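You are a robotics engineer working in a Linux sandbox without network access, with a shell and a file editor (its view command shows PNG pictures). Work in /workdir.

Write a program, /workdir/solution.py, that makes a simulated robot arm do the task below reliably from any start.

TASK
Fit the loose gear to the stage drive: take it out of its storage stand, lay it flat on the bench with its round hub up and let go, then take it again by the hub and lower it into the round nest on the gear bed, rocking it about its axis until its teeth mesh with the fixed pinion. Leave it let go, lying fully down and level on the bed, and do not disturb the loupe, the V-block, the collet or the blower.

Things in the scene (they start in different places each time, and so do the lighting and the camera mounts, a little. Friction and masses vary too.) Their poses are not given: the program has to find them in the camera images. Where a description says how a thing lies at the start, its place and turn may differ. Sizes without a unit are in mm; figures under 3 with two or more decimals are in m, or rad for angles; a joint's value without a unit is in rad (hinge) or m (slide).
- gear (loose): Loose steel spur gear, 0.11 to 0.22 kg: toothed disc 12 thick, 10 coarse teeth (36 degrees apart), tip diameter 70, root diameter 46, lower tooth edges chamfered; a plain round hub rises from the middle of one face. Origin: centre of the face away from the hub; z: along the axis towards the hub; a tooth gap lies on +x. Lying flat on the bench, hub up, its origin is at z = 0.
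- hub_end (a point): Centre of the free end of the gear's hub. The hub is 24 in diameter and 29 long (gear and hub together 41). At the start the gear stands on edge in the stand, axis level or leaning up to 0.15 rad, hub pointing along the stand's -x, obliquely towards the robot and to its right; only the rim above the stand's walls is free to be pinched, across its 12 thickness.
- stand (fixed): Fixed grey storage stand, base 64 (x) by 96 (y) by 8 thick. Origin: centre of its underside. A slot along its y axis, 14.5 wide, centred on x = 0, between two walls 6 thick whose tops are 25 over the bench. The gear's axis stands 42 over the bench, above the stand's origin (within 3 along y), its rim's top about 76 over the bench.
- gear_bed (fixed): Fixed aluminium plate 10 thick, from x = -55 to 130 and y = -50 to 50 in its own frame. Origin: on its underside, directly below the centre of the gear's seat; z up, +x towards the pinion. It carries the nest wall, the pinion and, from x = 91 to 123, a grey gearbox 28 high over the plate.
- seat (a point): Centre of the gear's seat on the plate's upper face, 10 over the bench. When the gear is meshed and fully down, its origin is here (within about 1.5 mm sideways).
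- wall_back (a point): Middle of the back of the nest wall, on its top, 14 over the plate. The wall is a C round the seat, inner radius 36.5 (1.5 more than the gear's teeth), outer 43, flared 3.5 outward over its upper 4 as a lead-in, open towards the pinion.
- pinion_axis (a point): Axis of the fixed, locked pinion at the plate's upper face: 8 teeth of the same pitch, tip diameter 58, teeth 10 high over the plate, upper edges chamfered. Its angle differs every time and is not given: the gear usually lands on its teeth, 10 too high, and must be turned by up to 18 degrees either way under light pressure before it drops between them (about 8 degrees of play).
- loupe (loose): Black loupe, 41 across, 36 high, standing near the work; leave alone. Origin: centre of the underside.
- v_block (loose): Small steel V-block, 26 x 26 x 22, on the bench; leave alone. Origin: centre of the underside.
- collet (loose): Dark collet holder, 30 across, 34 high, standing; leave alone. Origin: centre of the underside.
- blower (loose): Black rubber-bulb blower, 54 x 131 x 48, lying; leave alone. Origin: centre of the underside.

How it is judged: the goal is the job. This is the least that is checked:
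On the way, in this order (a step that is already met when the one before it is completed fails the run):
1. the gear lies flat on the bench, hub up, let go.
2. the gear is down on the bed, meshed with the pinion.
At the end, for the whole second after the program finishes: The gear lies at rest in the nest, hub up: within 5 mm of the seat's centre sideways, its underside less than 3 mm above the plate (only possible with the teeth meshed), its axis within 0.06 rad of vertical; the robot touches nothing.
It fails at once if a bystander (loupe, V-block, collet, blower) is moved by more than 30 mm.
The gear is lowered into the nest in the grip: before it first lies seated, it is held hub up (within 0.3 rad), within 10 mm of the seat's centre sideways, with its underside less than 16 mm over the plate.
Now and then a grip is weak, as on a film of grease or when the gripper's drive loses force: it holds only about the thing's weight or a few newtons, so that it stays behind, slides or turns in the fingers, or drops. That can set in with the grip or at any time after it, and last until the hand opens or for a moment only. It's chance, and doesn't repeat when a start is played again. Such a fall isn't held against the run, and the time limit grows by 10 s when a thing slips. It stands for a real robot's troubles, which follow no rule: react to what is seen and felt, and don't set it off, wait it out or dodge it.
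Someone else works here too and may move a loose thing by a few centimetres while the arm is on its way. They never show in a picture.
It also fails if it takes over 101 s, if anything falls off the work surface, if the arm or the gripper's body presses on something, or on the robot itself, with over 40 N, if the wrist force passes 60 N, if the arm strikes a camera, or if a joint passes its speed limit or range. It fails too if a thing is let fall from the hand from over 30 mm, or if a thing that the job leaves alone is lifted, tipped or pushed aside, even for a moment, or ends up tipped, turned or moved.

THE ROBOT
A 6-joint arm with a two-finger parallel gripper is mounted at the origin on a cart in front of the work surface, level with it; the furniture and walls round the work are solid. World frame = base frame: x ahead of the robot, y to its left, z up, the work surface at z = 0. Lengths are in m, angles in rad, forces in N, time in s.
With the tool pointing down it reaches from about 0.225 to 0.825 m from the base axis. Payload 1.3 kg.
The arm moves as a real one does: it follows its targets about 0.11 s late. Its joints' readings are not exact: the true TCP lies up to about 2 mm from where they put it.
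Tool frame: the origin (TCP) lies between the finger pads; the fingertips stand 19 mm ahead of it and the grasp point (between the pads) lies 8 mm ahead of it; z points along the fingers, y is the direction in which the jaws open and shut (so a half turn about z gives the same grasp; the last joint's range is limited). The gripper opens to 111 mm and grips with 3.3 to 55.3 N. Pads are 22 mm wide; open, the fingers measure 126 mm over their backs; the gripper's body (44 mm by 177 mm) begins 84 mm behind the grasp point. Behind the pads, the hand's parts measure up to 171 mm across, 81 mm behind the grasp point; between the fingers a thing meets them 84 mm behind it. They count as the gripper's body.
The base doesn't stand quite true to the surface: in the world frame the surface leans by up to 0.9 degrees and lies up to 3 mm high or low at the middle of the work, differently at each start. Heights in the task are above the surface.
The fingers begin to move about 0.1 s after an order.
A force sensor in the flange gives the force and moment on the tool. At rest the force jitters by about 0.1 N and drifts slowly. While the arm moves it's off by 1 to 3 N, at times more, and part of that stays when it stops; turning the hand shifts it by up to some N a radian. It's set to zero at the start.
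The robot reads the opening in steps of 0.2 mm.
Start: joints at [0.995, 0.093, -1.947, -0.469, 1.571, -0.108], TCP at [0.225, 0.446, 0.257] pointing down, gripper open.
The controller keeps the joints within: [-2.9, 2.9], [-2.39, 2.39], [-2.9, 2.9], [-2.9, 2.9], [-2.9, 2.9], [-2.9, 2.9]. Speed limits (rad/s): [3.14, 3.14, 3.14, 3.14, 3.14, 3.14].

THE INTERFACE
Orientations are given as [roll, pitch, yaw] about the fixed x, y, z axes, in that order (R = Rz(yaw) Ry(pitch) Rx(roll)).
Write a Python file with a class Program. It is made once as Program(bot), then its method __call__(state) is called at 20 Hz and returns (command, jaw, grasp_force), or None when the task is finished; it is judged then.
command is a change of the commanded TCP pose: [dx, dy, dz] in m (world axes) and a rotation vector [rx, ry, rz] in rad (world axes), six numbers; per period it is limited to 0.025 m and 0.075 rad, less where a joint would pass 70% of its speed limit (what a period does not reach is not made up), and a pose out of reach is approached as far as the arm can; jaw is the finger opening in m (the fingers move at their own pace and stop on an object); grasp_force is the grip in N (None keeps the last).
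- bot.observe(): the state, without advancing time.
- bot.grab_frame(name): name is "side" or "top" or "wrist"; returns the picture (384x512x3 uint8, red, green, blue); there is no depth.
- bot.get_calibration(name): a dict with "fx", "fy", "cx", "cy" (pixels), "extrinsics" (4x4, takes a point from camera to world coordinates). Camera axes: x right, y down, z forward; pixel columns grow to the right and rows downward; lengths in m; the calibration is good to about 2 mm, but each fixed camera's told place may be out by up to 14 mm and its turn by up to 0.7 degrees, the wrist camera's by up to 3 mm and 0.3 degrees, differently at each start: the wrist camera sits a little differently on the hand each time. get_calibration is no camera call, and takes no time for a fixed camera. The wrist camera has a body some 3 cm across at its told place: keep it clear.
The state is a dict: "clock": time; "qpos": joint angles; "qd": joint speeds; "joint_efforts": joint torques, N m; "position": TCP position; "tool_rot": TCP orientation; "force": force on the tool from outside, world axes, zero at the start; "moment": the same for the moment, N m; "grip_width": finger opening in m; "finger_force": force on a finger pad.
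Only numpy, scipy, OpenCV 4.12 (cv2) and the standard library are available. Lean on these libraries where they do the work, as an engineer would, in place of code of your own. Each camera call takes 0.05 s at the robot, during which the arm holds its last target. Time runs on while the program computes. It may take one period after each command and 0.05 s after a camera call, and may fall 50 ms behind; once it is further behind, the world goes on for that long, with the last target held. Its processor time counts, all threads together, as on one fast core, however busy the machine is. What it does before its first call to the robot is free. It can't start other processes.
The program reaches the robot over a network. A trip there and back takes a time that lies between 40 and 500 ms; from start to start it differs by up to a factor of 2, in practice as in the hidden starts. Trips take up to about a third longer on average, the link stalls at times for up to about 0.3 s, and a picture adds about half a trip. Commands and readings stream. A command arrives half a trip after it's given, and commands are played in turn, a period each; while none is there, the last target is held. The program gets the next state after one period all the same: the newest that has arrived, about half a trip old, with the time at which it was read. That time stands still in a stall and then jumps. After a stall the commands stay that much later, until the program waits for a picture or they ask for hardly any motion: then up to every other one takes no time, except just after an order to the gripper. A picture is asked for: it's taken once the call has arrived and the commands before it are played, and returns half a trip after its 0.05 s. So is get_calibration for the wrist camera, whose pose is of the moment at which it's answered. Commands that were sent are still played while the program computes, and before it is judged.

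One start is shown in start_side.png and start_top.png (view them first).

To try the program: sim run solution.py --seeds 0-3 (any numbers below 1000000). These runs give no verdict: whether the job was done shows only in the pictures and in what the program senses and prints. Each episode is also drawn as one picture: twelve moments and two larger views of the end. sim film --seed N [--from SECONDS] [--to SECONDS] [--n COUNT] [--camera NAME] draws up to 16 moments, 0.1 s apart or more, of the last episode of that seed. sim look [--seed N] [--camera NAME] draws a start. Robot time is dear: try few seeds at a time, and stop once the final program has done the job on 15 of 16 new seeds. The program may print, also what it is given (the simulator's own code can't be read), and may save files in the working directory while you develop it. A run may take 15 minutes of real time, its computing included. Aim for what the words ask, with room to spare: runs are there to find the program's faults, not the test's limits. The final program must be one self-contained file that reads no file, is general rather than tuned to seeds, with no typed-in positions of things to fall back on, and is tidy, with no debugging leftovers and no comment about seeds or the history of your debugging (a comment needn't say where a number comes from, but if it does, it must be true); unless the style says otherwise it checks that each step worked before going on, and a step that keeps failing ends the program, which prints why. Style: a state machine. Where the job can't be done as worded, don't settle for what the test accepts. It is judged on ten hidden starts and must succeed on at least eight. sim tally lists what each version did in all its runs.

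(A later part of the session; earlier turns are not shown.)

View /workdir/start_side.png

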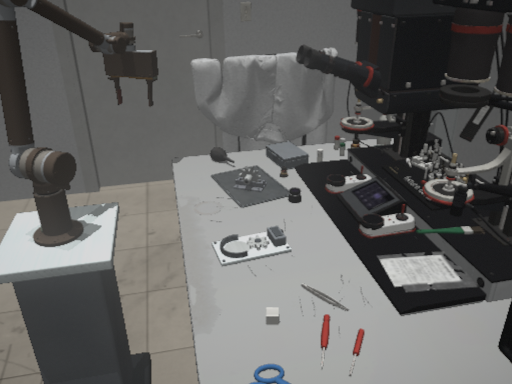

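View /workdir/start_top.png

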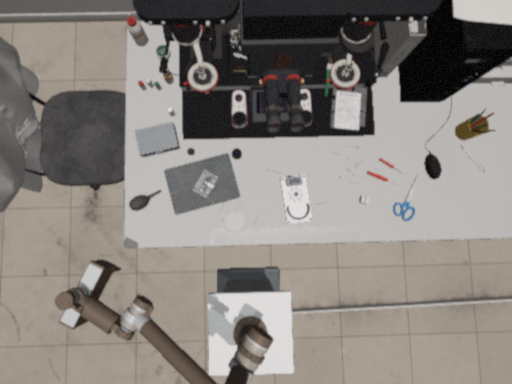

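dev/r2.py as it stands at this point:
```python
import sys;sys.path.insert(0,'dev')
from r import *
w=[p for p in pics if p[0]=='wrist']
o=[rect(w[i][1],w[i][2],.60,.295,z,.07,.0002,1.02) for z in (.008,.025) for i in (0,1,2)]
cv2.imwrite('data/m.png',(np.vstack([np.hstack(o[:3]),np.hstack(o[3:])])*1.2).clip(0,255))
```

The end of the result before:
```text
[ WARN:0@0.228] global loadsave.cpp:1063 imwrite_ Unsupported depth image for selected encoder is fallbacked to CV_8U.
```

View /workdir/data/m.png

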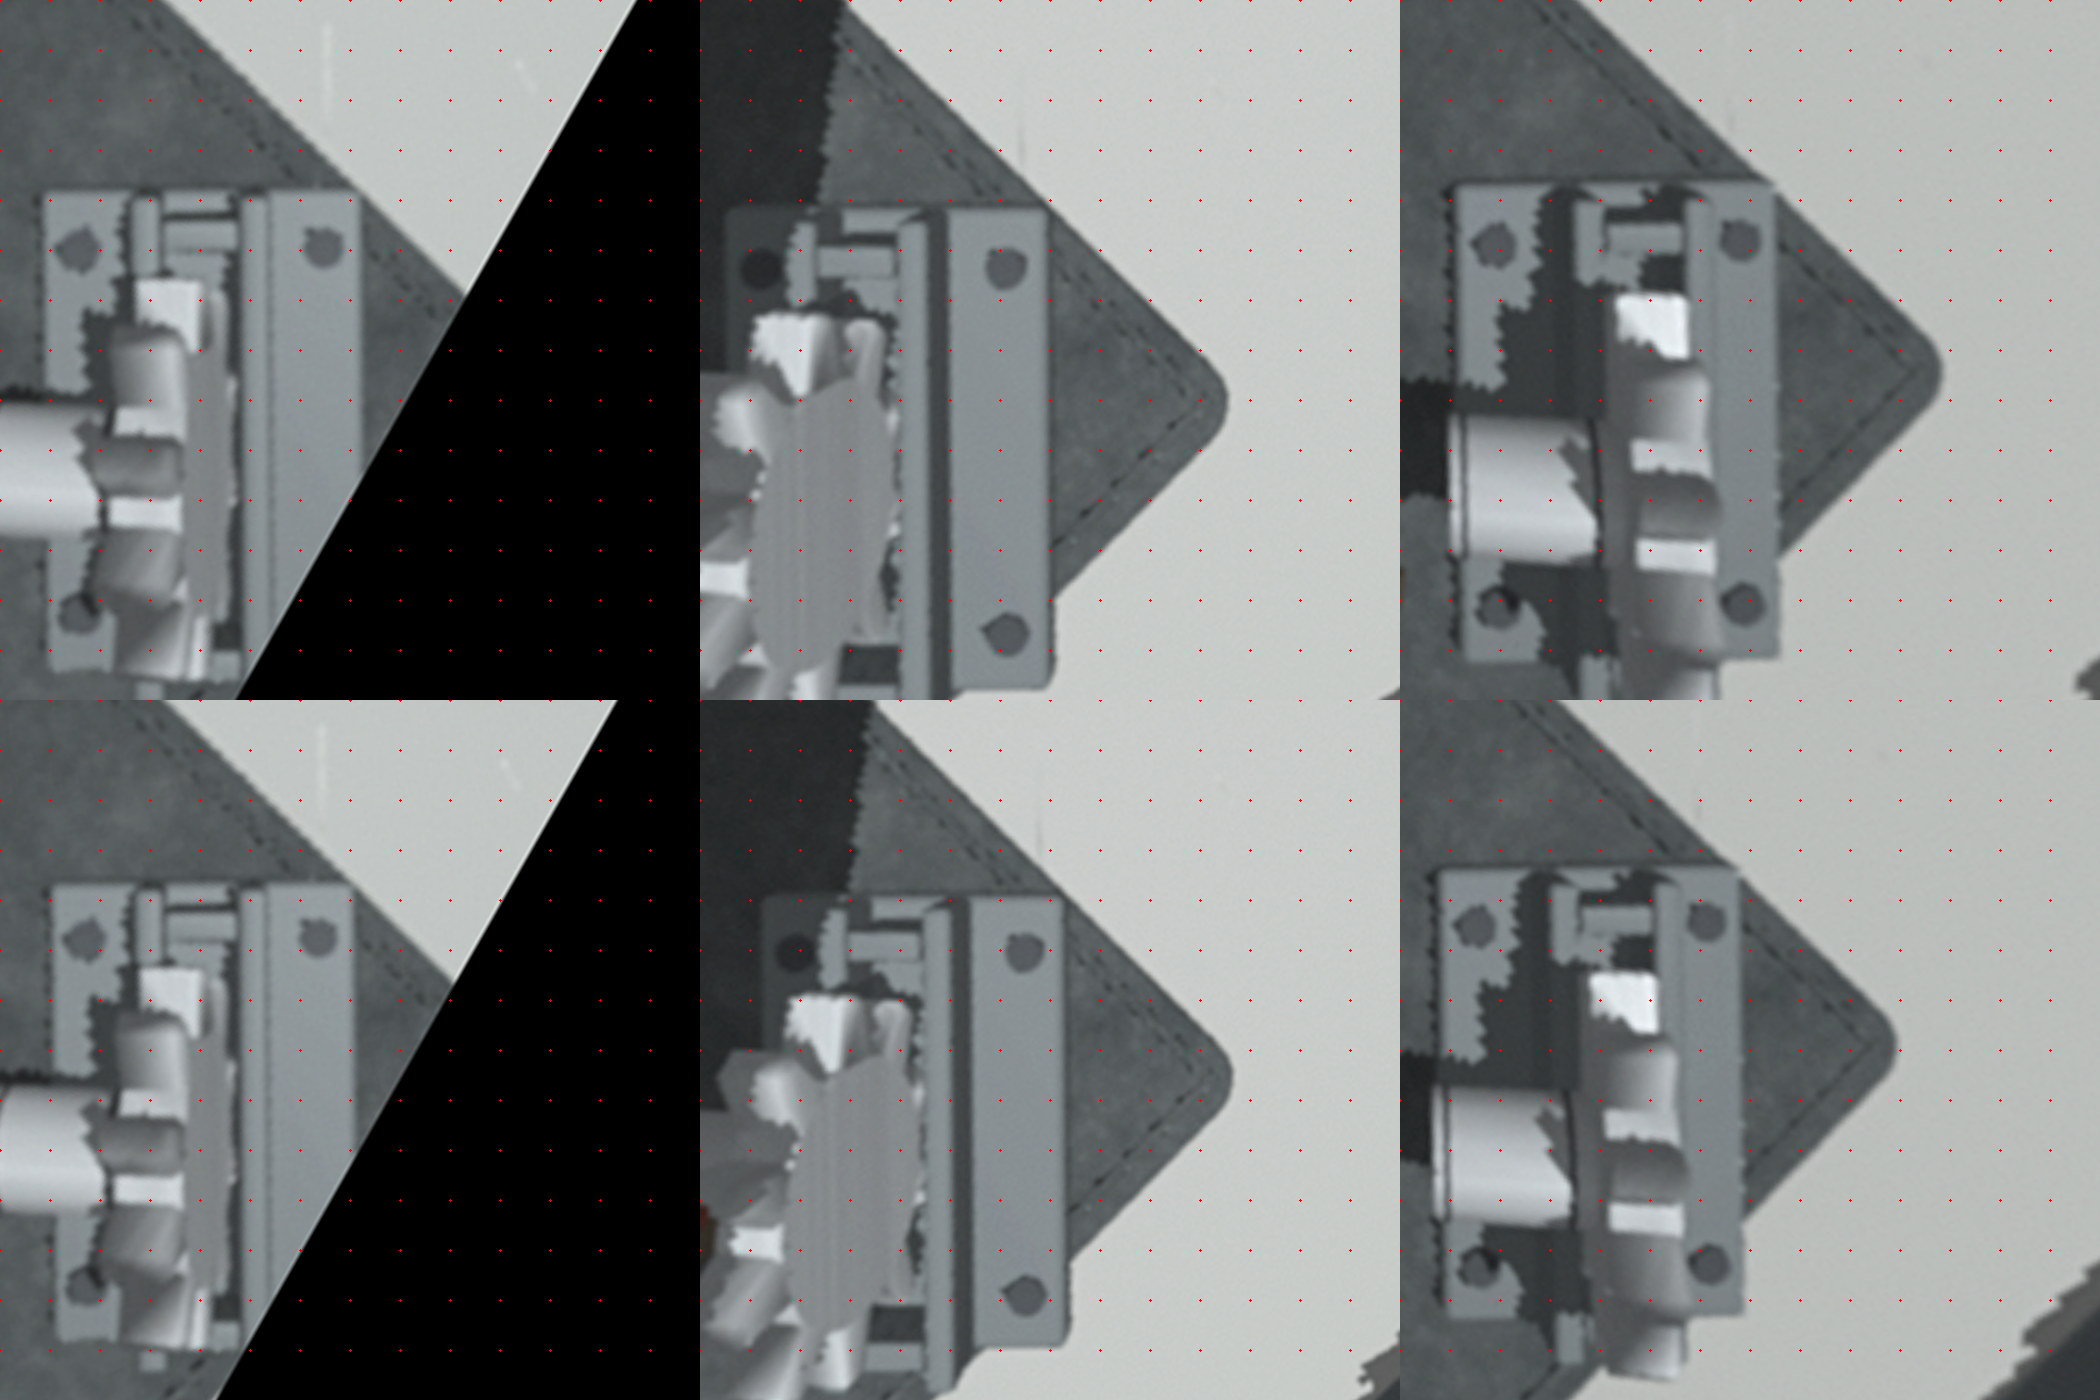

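```bash
cd /workdir; cat > dev/a_head.py <<'E'
"""Take the gear from its stand, lay it flat on the bench, take it again and mesh it with the pinion.

Things are found by fitting edge models to the pictures: roughly in the top camera, then closely in
the wrist camera. The hub is first taken with the hand slanted, so that a quarter turn about the
jaw axis brings the gear hub up with the hand still above it.

The program is a state machine. Each state is a generator that yields one command per period and
returns the next state. Poses are 4x4 matrices; lengths are in m unless a comment says mm.
"""
from collections import Counter, namedtuple

import cv2
import numpy as np
from scipy import ndimage
from scipy.spatial.transform import Rotation

cv2.setNumThreads(1)

MM = 1e-3
PERIOD = 0.05
UP = np.array([0.0, 0.0, 1.0])

# ------------------------------------------------------------------------------------- geometry


def rot(axis, angle):
    return Rotation.from_euler(axis, angle).as_matrix()


def rotvec(R):
    return Rotation.from_matrix(R).as_rotvec()


def turn(vector):
    return Rotation.from_rotvec(vector).as_matrix()


def pose(R=np.eye(3), p=(0, 0, 0)):
    T = np.eye(4)
    T[:3, :3], T[:3, 3] = R, p
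    return T


def apply(T, points):
    return np.asarray(points) @ T[:3, :3].T + T[:3, 3]


def shifted(T, offset):
    return pose(T[:3, :3], T[:3, 3] + offset)


def heading(T):
    return np.arctan2(T[1, 0], T[0, 0])


def lean(T):
    """Angle between a frame's z axis and the vertical."""
    return np.arccos(np.clip(T[2, 2], -1, 1))


def wrap(angle, period=2 * np.pi):
    return (angle + period / 2) % period - period / 2


def levelled(T):
    """The pose turned the shortest way until its z axis points up."""
    return pose(Rotation.align_vectors([UP], [T[:3, 2]])[0].as_matrix() @ T[:3, :3], T[:3, 3])


def between(A, B, share):
    R = turn(share * rotvec(B[:3, :3] @ A[:3, :3].T)) @ A[:3, :3]
    return pose(R, A[:3, 3] + share * (B[:3, 3] - A[:3, 3]))


def lattice(centre, reach, step):
    """Points of a grid round a centre, `reach` far along x, y and z."""
    axes = [np.arange(-round(r / step), round(r / step) + 1) * step for r in reach]
    return np.stack(np.meshgrid(*axes, indexing="ij"), -1).reshape(-1, 3) + centre


# ------------------------------------------------------------------------------------ the robot

START_JOINTS = (0.995, 0.093, -1.947, -0.469, 1.571, -0.108)
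JOINT_RANGE = np.array([2.9, 2.39, 2.9, 2.9, 2.9, 2.9])
JOINT_SPEED = 1.7
# Link lengths, fitted to the robot's joint and TCP readings.
SHOULDER, SIDE_STEP, UPPER_ARM, FOREARM, WRIST, HAND = 0.206, 0.0537, 0.4106, 0.3373, 0.1582, 0.2048
FLANGE_TO_TOOL = rot("y", np.pi / 2) @ rot("z", np.pi)
GRASP_POINT = 8 * MM
FINGERTIP = 19 * MM


def forward_kinematics(q):
    R1 = rot("z", q[0])
    R2, R3, R4 = (R1 @ rot("y", a) for a in (q[1], q[1] - q[2], q[1] - q[2] + q[3]))
    R5 = R4 @ rot("z", q[4] - np.pi / 2)
    p = (SHOULDER * UP + SIDE_STEP * R1[:, 1] + UPPER_ARM * R2[:, 2] + FOREARM * R3[:, 2]
         + WRIST * R4[:, 2] + HAND * R5[:, 0])
    return pose(R5 @ rot("x", q[5]) @ FLANGE_TO_TOOL, p)


def inverse_kinematics(T):
    """Elbow-up joint angles for a tool pose, NaN if it is out of reach."""
    with np.errstate(invalid="ignore"):
        wrist = T[:3, 3] - HAND * T[:3, 2]
        q1 = np.arctan2(wrist[1], wrist[0]) - np.arcsin(SIDE_STEP / np.hypot(*wrist[:2]))
        c, s = np.cos(q1), np.sin(q1)
        into_plane = np.array([[c, s, 0], [-s, c, 0], [0, 0, 1]])
        R, wrist = into_plane @ T[:3, :3], into_plane @ wrist
        q5, pitch = np.arccos(-R[1, 2]), np.arctan2(-R[2, 2], R[0, 2])
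        q6 = np.arctan2(-np.array([np.sin(pitch), 0, np.cos(pitch)]) @ R[:, 1],
                        np.array([np.sin(pitch), 0, np.cos(pitch)]) @ R[:, 0])
        r, z = wrist[0] - WRIST * np.sin(pitch), wrist[2] - WRIST * np.cos(pitch) - SHOULDER
        q3 = -np.arccos((r * r + z * z - UPPER_ARM ** 2 - FOREARM ** 2) / (2 * UPPER_ARM * FOREARM))
        q2 = np.arctan2(r, z) + np.arctan2(FOREARM * np.sin(q3), UPPER_ARM + FOREARM * np.cos(q3))
    return np.array([q1, q2, q3, pitch - q2 + q3, q5, q6])


def reachable(*poses, margin=0.06):
    return all((np.abs(inverse_kinematics(T)) < JOINT_RANGE - margin).all() for T in poses)


def hand(yaw, slant=0.0):
    """Tool orientation: camera on the side `yaw`, fingers pointing down and `slant` towards that side."""
    return rot("z", yaw) @ rot("y", -slant) @ rot("x", np.pi)


# ---------------------------------------------------------------------------------- edge models
# Models are drawn in mm. An edge sample is a row (point, direction).


def polyline(corners, closed=False, step=3.0):
    corners = np.array(list(corners) + [corners[0]] * closed, float)
    rows = []
    for a, b in zip(corners[:-1], corners[1:]):
        length = np.linalg.norm(b - a)
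        n = max(1, round(length / step))
        share = (np.arange(n)[:, None] + 0.5) / n
        rows.append(np.hstack([a + share * (b - a), np.tile((b - a) / length, (n, 1))]))
    return np.vstack(rows)


def arc(x, y, z, radius, start=0.0, end=2 * np.pi, step=3.0):
    n = max(8, round(radius * (end - start) / step))
    a = start + (np.arange(n) + 0.5) / n * (end - start)
    return np.c_[x + radius * np.cos(a), y + radius * np.sin(a), z + 0 * a, -np.sin(a), np.cos(a), 0 * a]


def rectangle(x0, x1, y0, y1, z, step=4.0):
    return polyline([(x0, y0, z), (x1, y0, z), (x1, y1, z), (x0, y1, z)], True, step)


def in_box(P, x0, x1, y0, y1, z0, z1):
    x, y, z = np.moveaxis(P, -1, 0)
    return (x > x0) & (x < x1) & (y > y0) & (y < y1) & (z > z0) & (z < z1)


def in_cylinder(P, radius, z0, z1):
    return (np.hypot(P[..., 0], P[..., 1]) < radius) & (P[..., 2] > z0) & (P[..., 2] < z1)


class Shape:
    """Edges of a solid; `solid` tells which points lie inside it, to hide the edges behind it."""

    edges = np.zeros((0, 6))

    def solid(self, P):
        return np.zeros(P.shape[:-1], bool)

    def outline(self, eye):
        return self.edges

    def seen_from(self, T, eye):
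        """Visible edge points and their directions in the world, for the shape at pose T."""
        eye = (eye - T[:3, 3]) @ T[:3, :3] / MM
        edges = self.outline(eye)
        rays = eye - edges[:, :3]
        rays /= np.linalg.norm(rays, axis=1, keepdims=True)
        steps = np.array([1.5, 3, 5, 8, 12, 17, 23, 30, 38, 48, 60])[:, None, None]
        edges = edges[~self.solid(edges[:, :3] + steps * rays).any(0)]
        return apply(T, edges[:, :3] * MM), edges[:, 3:] @ T[:3, :3].T


class Wheel(Shape):
    """Toothed disc with a tooth gap on +x. Teeth are given as (radius, half width) at root and tip."""

    def __init__(self, count, root, tip, height):
        self.pitch, self.root, self.tip, self.height = 2 * np.pi / count, root, tip, height
        self.teeth = [rot("z", (k + 0.5) * self.pitch) for k in range(count)]

    def rim(self, z):
        (r0, w0), (r1, w1) = self.root, self.tip
        tooth = np.array([(r0, -w0, z), (r1, -w1, z), (r1, w1, z), (r0, w0, z)])
        return polyline(np.vstack([tooth @ R.T for R in self.teeth]), True, 4.0)

    def solid(self, P):
        (r0, w0), (r1, w1) = self.root, self.tip
        radius = np.hypot(P[..., 0], P[..., 1])
        aside = radius * np.abs(np.arctan2(P[..., 1], P[..., 0]) % self.pitch - self.pitch / 2)
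        tooth = aside < w0 + (w1 - w0) * (radius - r0) / (r1 - r0)
        return in_cylinder(P, r1, 0, self.height) & (tooth | (radius < r0))


class Gear(Wheel):
    def __init__(self):
        super().__init__(10, (22.5, 4.8), (35, 2.4), 12)
        tips = np.array([(35, -2.4, 0), (35, 2.4, 0)])
        ridges = [polyline([p + 2 * UP, p + 12 * UP], step=5) for R in self.teeth for p in tips @ R.T]
        self.edges = np.vstack([self.rim(12), self.rim(1.5), *ridges, arc(0, 0, 41, 12, step=2),
                                arc(0, 0, 41, 5, step=2), arc(0, 0, 12, 12)])

    def solid(self, P):
        return super().solid(P) | in_cylinder(P, 11.8, 0, 41)

    def outline(self, eye):
        off_axis = np.hypot(*eye[:2])
        if off_axis < 15:
            return self.edges
        angles = np.arctan2(eye[1], eye[0]) + np.array([-1, 1]) * np.arccos(12 / off_axis)
        flanks = [polyline([(12 * np.cos(a), 12 * np.sin(a), z) for z in (13, 40)], step=2) for a in angles]
        return np.vstack([self.edges, *flanks])


class Pinion(Wheel):
    def __init__(self):
        super().__init__(8, (16.6, 4.6), (29, 2.3), 10)
        self.edges = np.vstack([self.rim(9), arc(0, 0, 10, 9)])


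class Stand(Shape):
    """The stand, with those edges of the stored gear that do not depend on how its teeth lie."""

    STORED = pose(rot("y", -np.pi / 2), (6, 0, 42))

    def __init__(self):
        screws = [arc(x, y, 9, 4) for x in (-24, 24) for y in (-36, 36)]
        walls = [rectangle(7.25, 13.25, -47, 47, 25), rectangle(-13.25, -7.25, 31, 47, 25),
                 rectangle(-13.25, -7.25, -47, -31, 25)]
        self.edges = np.vstack([rectangle(-32, 32, -48, 48, 8, 3.0), *screws, *walls])

    def in_gear(self, P):
        return (P - self.STORED[:3, 3]) @ self.STORED[:3, :3]

    def solid(self, P):
        G = self.in_gear(P)
        return in_box(P, 7.25, 13.25, -47, 47, 0, 25) | in_cylinder(G, 31, 0, 12) | in_cylinder(G, 11.8, 0, 41)

    def outline(self, eye):
        hub = GEAR.outline(self.in_gear(eye))
        hub = hub[hub[:, 2] > 12.5]
        hub = np.hstack([apply(self.STORED, hub[:, :3]), hub[:, 3:] @ self.STORED[:3, :3].T])
        return np.vstack([self.edges, hub])


class Bed(Shape):
    """The gear bed, with its origin at the seat."""

    PINION_X = 56.0
    OPENING = 1.2

    def __init__(self):
        span = (self.OPENING, 2 * np.pi - self.OPENING)
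        self.edges = np.vstack([
            rectangle(-55, 130, -50, 50, 0, 5.0), arc(0, 0, 0, 32.5), arc(self.PINION_X, 0, 10, 9, step=2),
            arc(0, 0, 0, 36.5, *span), arc(0, 0, 14, 43, *span), arc(0, 0, 0, 43, *span),
            arc(-47, -42, 0.5, 4), arc(-47, 42, 0.5, 4), rectangle(91, 123, -30, 30, 28, 5.0)])

    def solid(self, P):
        wall = in_cylinder(P, 43, 0, 14) & ~in_cylinder(P, 36.5, 0, 14)
        wall &= np.abs(np.arctan2(P[..., 1], P[..., 0])) > self.OPENING
        return wall | in_cylinder(P - (self.PINION_X, 0, 0), 24, 0, 10) | in_box(P, 91, 123, -30, 30, 0, 28)


GEAR, PINION, STAND, BED = Gear(), Pinion(), Stand(), Bed()

# --------------------------------------------------------------------------------------- vision

Fit = namedtuple("Fit", "T score")


class View:
    """One picture, with the camera's pose, and the means to find shapes in it."""

    BINS = 12
    FAINT_EDGE = 0.02  # step in log brightness per pixel

    def __init__(self, image, calibration, T):
        self.image, self.T, self.eye = image, T, T[:3, 3]
        self.focal = np.array([calibration["fx"], calibration["fy"]])
        self.centre = np.array([calibration["cx"], calibration["cy"]])
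        # On a log scale an edge is as strong in shadow as in the light.
        self.log = cv2.GaussianBlur(np.log(image.astype(np.float32).mean(2) + 15), (0, 0), 0.7)
        self.gradient = np.dstack([cv2.Sobel(self.log, -1, dx, 1 - dx, scale=1 / 8) for dx in (1, 0)])
        self.usable = np.zeros(image.shape[:2], np.uint8)
        self.usable[2:-2, 2:-2] = 1

    def project(self, points):
        local = (points - self.eye) @ self.T[:3, :3]
        return local[..., :2] / np.maximum(local[..., 2:], 0.01) * self.focal + self.centre

    def normals(self, points, directions):
        along = self.project(points + MM * directions) - self.project(points)
        return along[:, ::-1] * (-1, 1) / (np.linalg.norm(along, axis=1, keepdims=True) + 1e-9)

    def cover(self, corners):
        """Leave out of account what lies behind a convex body."""
        hull = cv2.convexHull(self.project(corners).round().astype(np.int32))
        cv2.fillConvexPoly(self.usable, hull, 0)

    def edge_maps(self, blur):
        """For each edge direction, how near each pixel is to such an edge, less the local clutter."""
        gx, gy = np.moveaxis(self.gradient, -1, 0)
        low = 1000 * self.FAINT_EDGE
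        edges = cv2.Canny((1000 * gx).astype(np.int16), (1000 * gy).astype(np.int16), low, 1.5 * low, L2gradient=True)
        rows, columns = np.nonzero(edges * self.usable)
        angle = np.arctan2(gy[rows, columns], gx[rows, columns])
        maps = np.empty((self.BINS, *edges.shape), np.float32)
        for k in range(self.BINS):
            alike = np.abs(wrap(angle - k * np.pi / self.BINS, np.pi)) < 0.33
            empty = np.ones_like(edges)
            empty[rows[alike], columns[alike]] = 0
            distance = np.minimum(cv2.distanceTransform(empty, cv2.DIST_L2, 3), 5 * blur)
            near = cv2.exp(-0.5 * (distance / blur) ** 2)
            maps[k] = (near - 0.7 * cv2.blur(near, (31, 31))) * self.usable
        return maps

    def search(self, shape, candidates, blur, keep):
        """The best poses among the candidates, which are pairs (orientation, array of places)."""
        maps = self.edge_maps(blur)
        height, width = self.usable.shape
        found = []
        for R, places in candidates:
            middle = places.mean(0)
            points, directions = shape.seen_from(pose(R, middle), self.eye)
            some = np.linspace(0, len(points) - 1, min(len(points), 130)).astype(int)
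            points, normals = points[some], self.normals(points[some], directions[some])
            bins = np.round(np.arctan2(normals[:, 1], normals[:, 0]) / np.pi * self.BINS).astype(np.int32) % self.BINS
            a = ((places - self.eye) @ self.T[:3, :3]).T.astype(np.float32)[:, :, None]
            b = ((points - middle) @ self.T[:3, :3]).T.astype(np.float32)[:, None, :]
            depth = np.maximum(a[2] + b[2], 0.01)
            u, v = (np.clip((a[k] + b[k]) / depth * float(self.focal[k]) + float(self.centre[k] + 0.5), 0, size - 1)
                    .astype(np.int32) for k, size in ((0, width), (1, height)))
            scores = maps.take((bins * height + v) * width + u).mean(1)
            found.append(Fit(pose(R, places[scores.argmax()]), scores.max()))
        return sorted(found, key=lambda fit: -fit.score)[:keep]

    def match(self, points, directions, reach):
        """For each model point in sight, the offset along its normal to the likeliest edge, and its weight."""
        pixels, normals = self.project(points), self.normals(points, directions)
        u, v = np.clip(pixels.round().astype(int), 0, np.array(self.usable.shape[::-1]) - 1).T
        seen = self.usable[v, u] > 0
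        if seen.sum() < 20:
            return None
        pixels, normals = pixels[seen], normals[seen]
        offsets = np.arange(-np.ceil(4 * reach) - 1, np.ceil(4 * reach) + 2) / 2
        probes = (pixels[:, None] + offsets[:, None] * normals[:, None]).astype(np.float32)
        gradient = cv2.remap(self.gradient, probes, None, cv2.INTER_LINEAR)
        across = np.abs((gradient * normals[:, None]).sum(-1))
        aligned = across > 0.87 * np.linalg.norm(gradient, axis=-1)
        left, here, right = across[:, :-2], across[:, 1:-1], across[:, 2:]
        peak = (here > left) & (here >= right) & aligned[:, 1:-1]
        strength = peak * here ** 2 / (here ** 2 + self.FAINT_EDGE ** 2)
        merit = strength * np.exp(-0.5 * (offsets[1:-1] / reach) ** 2)
        best = np.arange(len(pixels)), merit.argmax(1)
        bend = np.minimum(left[best] - 2 * here[best] + right[best], -1e-9)
        offset = offsets[1:-1][best[1]] + np.clip(0.25 * (left[best] - right[best]) / bend, -0.25, 0.25)
        return points[seen], normals, offset, strength[best]

    def refine(self, shape, start, spread, reaches=(3, 3, 2, 2, 1.5, 1.5, 1, 1)):
        """Robust least-squares fit of a shape's edges to the picture's.

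        `spread` is how far the pose may be expected to be off: three shifts and three turns, world axes.
        The score is the share of the shape's edges that are found.
        """
        T, stiffness, score = start, np.diag(1 / np.square(spread)), 0.0
        for reach in reaches:
            visible = shape.seen_from(T, self.eye)
            matched = self.match(*visible, reach)
            if matched is None:
                return Fit(start, 0.0)
            points, normals, offset, weight = matched
            base = self.project(points)
            pull = np.stack([((self.project(points + 1e-4 * e) - base) * normals).sum(1) / 1e-4 for e in np.eye(3)], 1)
            J = np.hstack([pull, np.cross(points - T[:3, 3], pull)])
            away = np.r_[T[:3, 3] - start[:3, 3], rotvec(T[:3, :3] @ start[:3, :3].T)]
            step = np.zeros(6)
            for _ in range(3):
                w = 0.3 * weight / (1 + ((offset - J @ step) / (0.6 * reach)) ** 2) ** 2
                step = np.linalg.solve(J.T @ (w[:, None] * J) + stiffness, J.T @ (w * offset) - stiffness @ away)
            T = pose(turn(step[3:]) @ T[:3, :3], T[:3, 3] + step[:3])
            score = (weight * np.exp(-0.5 * (offset - J @ step) ** 2)).sum() / max(len(points), 0.7 * len(visible[0]))
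        return Fit(T, score)

    def find(self, shape, candidates, spread, blur=2.5, keep=4):
        fits = [self.refine(shape, rough.T, spread) for rough in self.search(shape, candidates, blur, keep)]
        return max(fits, key=lambda fit: fit.score)

E
cat > dev/tools.py <<'E'
import cv2,numpy as np
np.set_printoptions(precision=4,suppress=True,linewidth=170)
def overlay(view,items,s=2,crop=None):
    o=cv2.resize(view.image[...,::-1],None,fx=s,fy=s,interpolation=cv2.INTER_CUBIC)
    o=(255*(o/255.)**.8).astype('u1')
    m=cv2.resize(view.usable,None,fx=s,fy=s,interpolation=cv2.INTER_NEAREST);o[m==0,0]=120
    for k,(sh,T) in enumerate(items):
        P,D=sh.seen_from(T,view.eye);uv=(view.project(P)+.5)*s-.5
        for u,v in uv: cv2.circle(o,(int(round(u)),int(round(v))),1,[(0,0,255),(0,255,0),(255,0,255)][k%3],-1)
    if crop:
        u,v=((view.project(items[0][1][:3,3])+.5)*s).astype(int)
        o=cv2.getRectSubPix(o,(crop,crop),(float(u),float(v)))
    return o
def sheet(ims,n,name='data/m.png'):
    ims=list(ims)
    while len(ims)%n: ims.append(ims[0]*0)
    cv2.imwrite(name,np.vstack([np.hstack(ims[i:i+n]) for i in range(0,len(ims),n)]))
E
cat > dev/t1.py <<'E'
import sys;sys.path.insert(0,'dev')
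from a_head import *
from tools import *
import pickle,glob,time
log,pics=pickle.load(open(glob.glob('data/p1_*')[0],'rb'))
print(forward_kinematics(START_JOINTS))
for n,im,c,st in pics[2:8]: print(inverse_kinematics(forward_kinematics(st['qpos']))-st['qpos'])
w=[View(p[1],p[2],p[2]['extrinsics']) for p in pics if p[0]=='wrist']
out=[]
for i in (0,1,2,4):
    t=time.time();v=w[i]
    f=v.find(STAND,[(rot('z',a),lattice([.58,.27,0],(.05,.05,0),.003)) for a in np.arange(-.4,1.5,.1)],[.01,.01,.004,.015,.015,.1])
    print(i,f.T[:3,3],rotvec(f.T[:3,:3]),f.score,time.time()-t)
    S=f.T@pose(STAND.STORED[:3,:3],STAND.STORED[:3,3]*MM)
    g=v.find(GEAR,[(S[:3,:3]@rot('y',l)@rot('z',a),lattice(S[:3,3],(.002,.002,.002),.002)) for a in np.arange(6)*GEAR.pitch/6 for l in (-.1,0,.1)],[.002,.002,.001,.08,.08,.05],blur=1.5)
    G=np.linalg.inv(f.T)@g.T;print('  gear',G[:3,3],G[:3,2],G[:3,0],g.score,time.time()-t)
    out.append(overlay(v,[(STAND,f.T),(GEAR,g.T)],4,660))
for i in (7,8):
    t=time.time();v=w[i]
    f=v.find(BED,[(rot('z',a),lattice([.48,-.2,.01],(.04,.04,0),.002)) for a in np.arange(-.6,-.1,.05)],[.01,.01,.004,.015,.015,.1])
    print(i,f.T[:3,3],rotvec(f.T[:3,:3]),f.score,time.time()-t)
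    S=f.T@pose(p=(.056,0,0))
    g=v.find(PINION,[(S[:3,:3]@rot('z',a),S[None,:3,3]) for a in np.arange(10)*PINION.pitch/10],[.002,.002,.0003,.001,.001,.1],blur=1.5)
    G=np.linalg.inv(f.T)@g.T;print('  pin',G[:3,3],heading(G),g.score,time.time()-t)
    out.append(overlay(v,[(BED,f.T@pose(p=(0,0,0))),(PINION,g.T)],2.7,660))
sheet(out,3)
c=pics[0][2];out=[]
for k in range(6,22):
    v=View(cv2.imread(f'pics/look_{k}.png')[...,::-1],c,c['extrinsics']);t=time.time()
    b=v.search(BED,[(rot('z',a),lattice([.52,-.15,.01],(.15,.25,0),.005)) for a in np.arange(-.7,.71,.1)],1.0,3)
    s=v.search(STAND,[(rot('z',a),lattice([.52,.2,.0],(.15,.25,0),.004)) for a in np.arange(-.3,1.5,.15)],.8,3)
    print(k,[round(float(x.score),2) for x in b+s],b[0].T[:2,3],s[0].T[:2,3],heading(s[0].T),time.time()-t)
    out.append(overlay(v,[(BED,b[0].T),(STAND,s[0].T)],2)[260:500,280:760])
sheet(out,4,'data/m2.png')
E
python3 dev/t1.py
```

View /workdir/data/m.png

View /workdir/data/m2.png

```text
[[ 0.4509  0.8926 -0.0003  0.2256]
 [ 0.8926 -0.4509 -0.0001  0.4462]
 [-0.0002 -0.0002 -1.      0.2575]
 [ 0.      0.      0.      1.    ]]
[ 0. -0. -0. -0.  0. -0.]
[ 0. -0. -0. -0.  0. -0.]
[-0.  0.  0. -0.  0. -0.]
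[-0.  0.  0. -0.  0.  0.]
[-0.  0.  0. -0.  0. -0.]
[-0.  0. -0.  0.  0. -0.]
0 [ 0.5987  0.2619 -0.0009] [0.0002 0.0037 1.0286] 0.5541628534807371 0.10680842399597168
  gear [ 0.0035 -0.0003  0.044 ] [-0.9904  0.002  -0.138 ] [-0.1379  0.0299  0.99  ] 0.4694842640438919 0.17504191398620605
1 [0.5997 0.2571 0.0012] [ 0.0012 -0.0026  1.0245] 0.6139877689940932 0.09405088424682617
  gear [0.0024 0.0005 0.0441] [-0.9945 -0.0074 -0.1046] [-0.1046  0.0084  0.9945] 0.30991272438885026 0.15717792510986328
2 [ 0.599   0.2652 -0.0013] [0.0009 0.0005 1.0321] 0.564182759804859 0.09464550018310547
  gear [ 0.0038 -0.0012  0.0399] [-0.9932 -0.0281 -0.113 ] [-0.1113  0.5135  0.8509] 0.4119662292062108 0.1661989688873291
4 [0.6004 0.2611 0.0008] [ 0.001  -0.005   0.9739] 0.43890448154793976 0.0969395637512207
  gear [ 0.0041 -0.0019  0.0421] [-0.9921 -0.0107 -0.1249] [-0.1245 -0.0299  0.9918] 0.4058877039294468 0.17291712760925293
7 [ 0.484  -0.1985  0.0112] [-0.0035  0.0048 -0.3615] 0.7254933543417984 0.08983349800109863
  pin [0.056  0.0003 0.    ] 0.002414129953307485 0.7881536243188143 0.13596892356872559
8 [ 0.4858 -0.201   0.0118] [ 0.0029  0.0014 -0.3555] 0.7457258408238577 0.09373259544372559
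  pin [ 0.0561  0.0001 -0.    ] -0.029072108485213313 0.6737332091778412 0.14132189750671387
6 [0.58, 0.57, 0.46, 0.3, 0.26, 0.26] [ 0.49 -0.2 ] [0.612 0.26 ] 1.0499999999999998 0.27270078659057617
7 [0.56, 0.53, 0.47, 0.3, 0.3, 0.28] [ 0.575 -0.075] [0.568 0.104] 0.30000000000000004 0.3087747097015381
8 [0.53, 0.53, 0.43, 0.33, 0.3, 0.29] [ 0.515 -0.105] [0.588 0.228] 1.2 0.31309056282043457
9 [0.59, 0.49, 0.44, 0.41, 0.37, 0.27] [ 0.555 -0.165] [0.612 0.2  ] 0.9 0.3110501766204834
10 [0.54, 0.48, 0.48, 0.37, 0.35, 0.29] [ 0.515 -0.19 ] [0.608 0.184] 0.45 0.2920806407928467
11 [0.5, 0.49, 0.41, 0.45, 0.43, 0.33] [ 0.455 -0.185] [0.576 0.184] 0.9 0.28536462783813477
12 [0.47, 0.45, 0.42, 0.33, 0.29, 0.27] [ 0.42  -0.285] [0.532 0.224] 0.9 0.2887752056121826
13 [0.54, 0.53, 0.47, 0.35, 0.34, 0.25] [ 0.485 -0.145] [0.592 0.172] 1.2 0.32418203353881836
14 [0.53, 0.51, 0.47, 0.27, 0.27, 0.25] [ 0.555 -0.26 ] [0.488 0.256] 0.30000000000000004 0.32226037979125977
15 [0.52, 0.5, 0.46, 0.35, 0.31, 0.25] [ 0.48  -0.235] [0.524 0.22 ] 0.14999999999999994 0.3093903064727783
16 [0.55, 0.49, 0.47, 0.32, 0.3, 0.29] [ 0.515 -0.14 ] [0.572 0.176] 0.30000000000000004 0.3004903793334961
17 [0.49, 0.45, 0.44, 0.32, 0.28, 0.27] [ 0.415 -0.27 ] [0.552 0.244] 0.45 0.2854647636413574
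18 [0.53, 0.48, 0.46, 0.38, 0.34, 0.33] [ 0.5   -0.145] [0.604 0.22 ] 0.5999999999999998 0.30857276916503906
19 [0.63, 0.5, 0.48, 0.37, 0.32, 0.3] [ 0.555 -0.215] [0.608 0.232] 0.5999999999999998 0.2910606861114502
20 [0.53, 0.51, 0.43, 0.35, 0.33, 0.3] [ 0.46  -0.165] [0.58 0.12] 0.14999999999999994 0.30878639221191406
21 [0.53, 0.48, 0.45, 0.45, 0.38, 0.32] [ 0.565 -0.2  ] [0.628 0.132] 0.7500000000000001 0.3205697536468506
```

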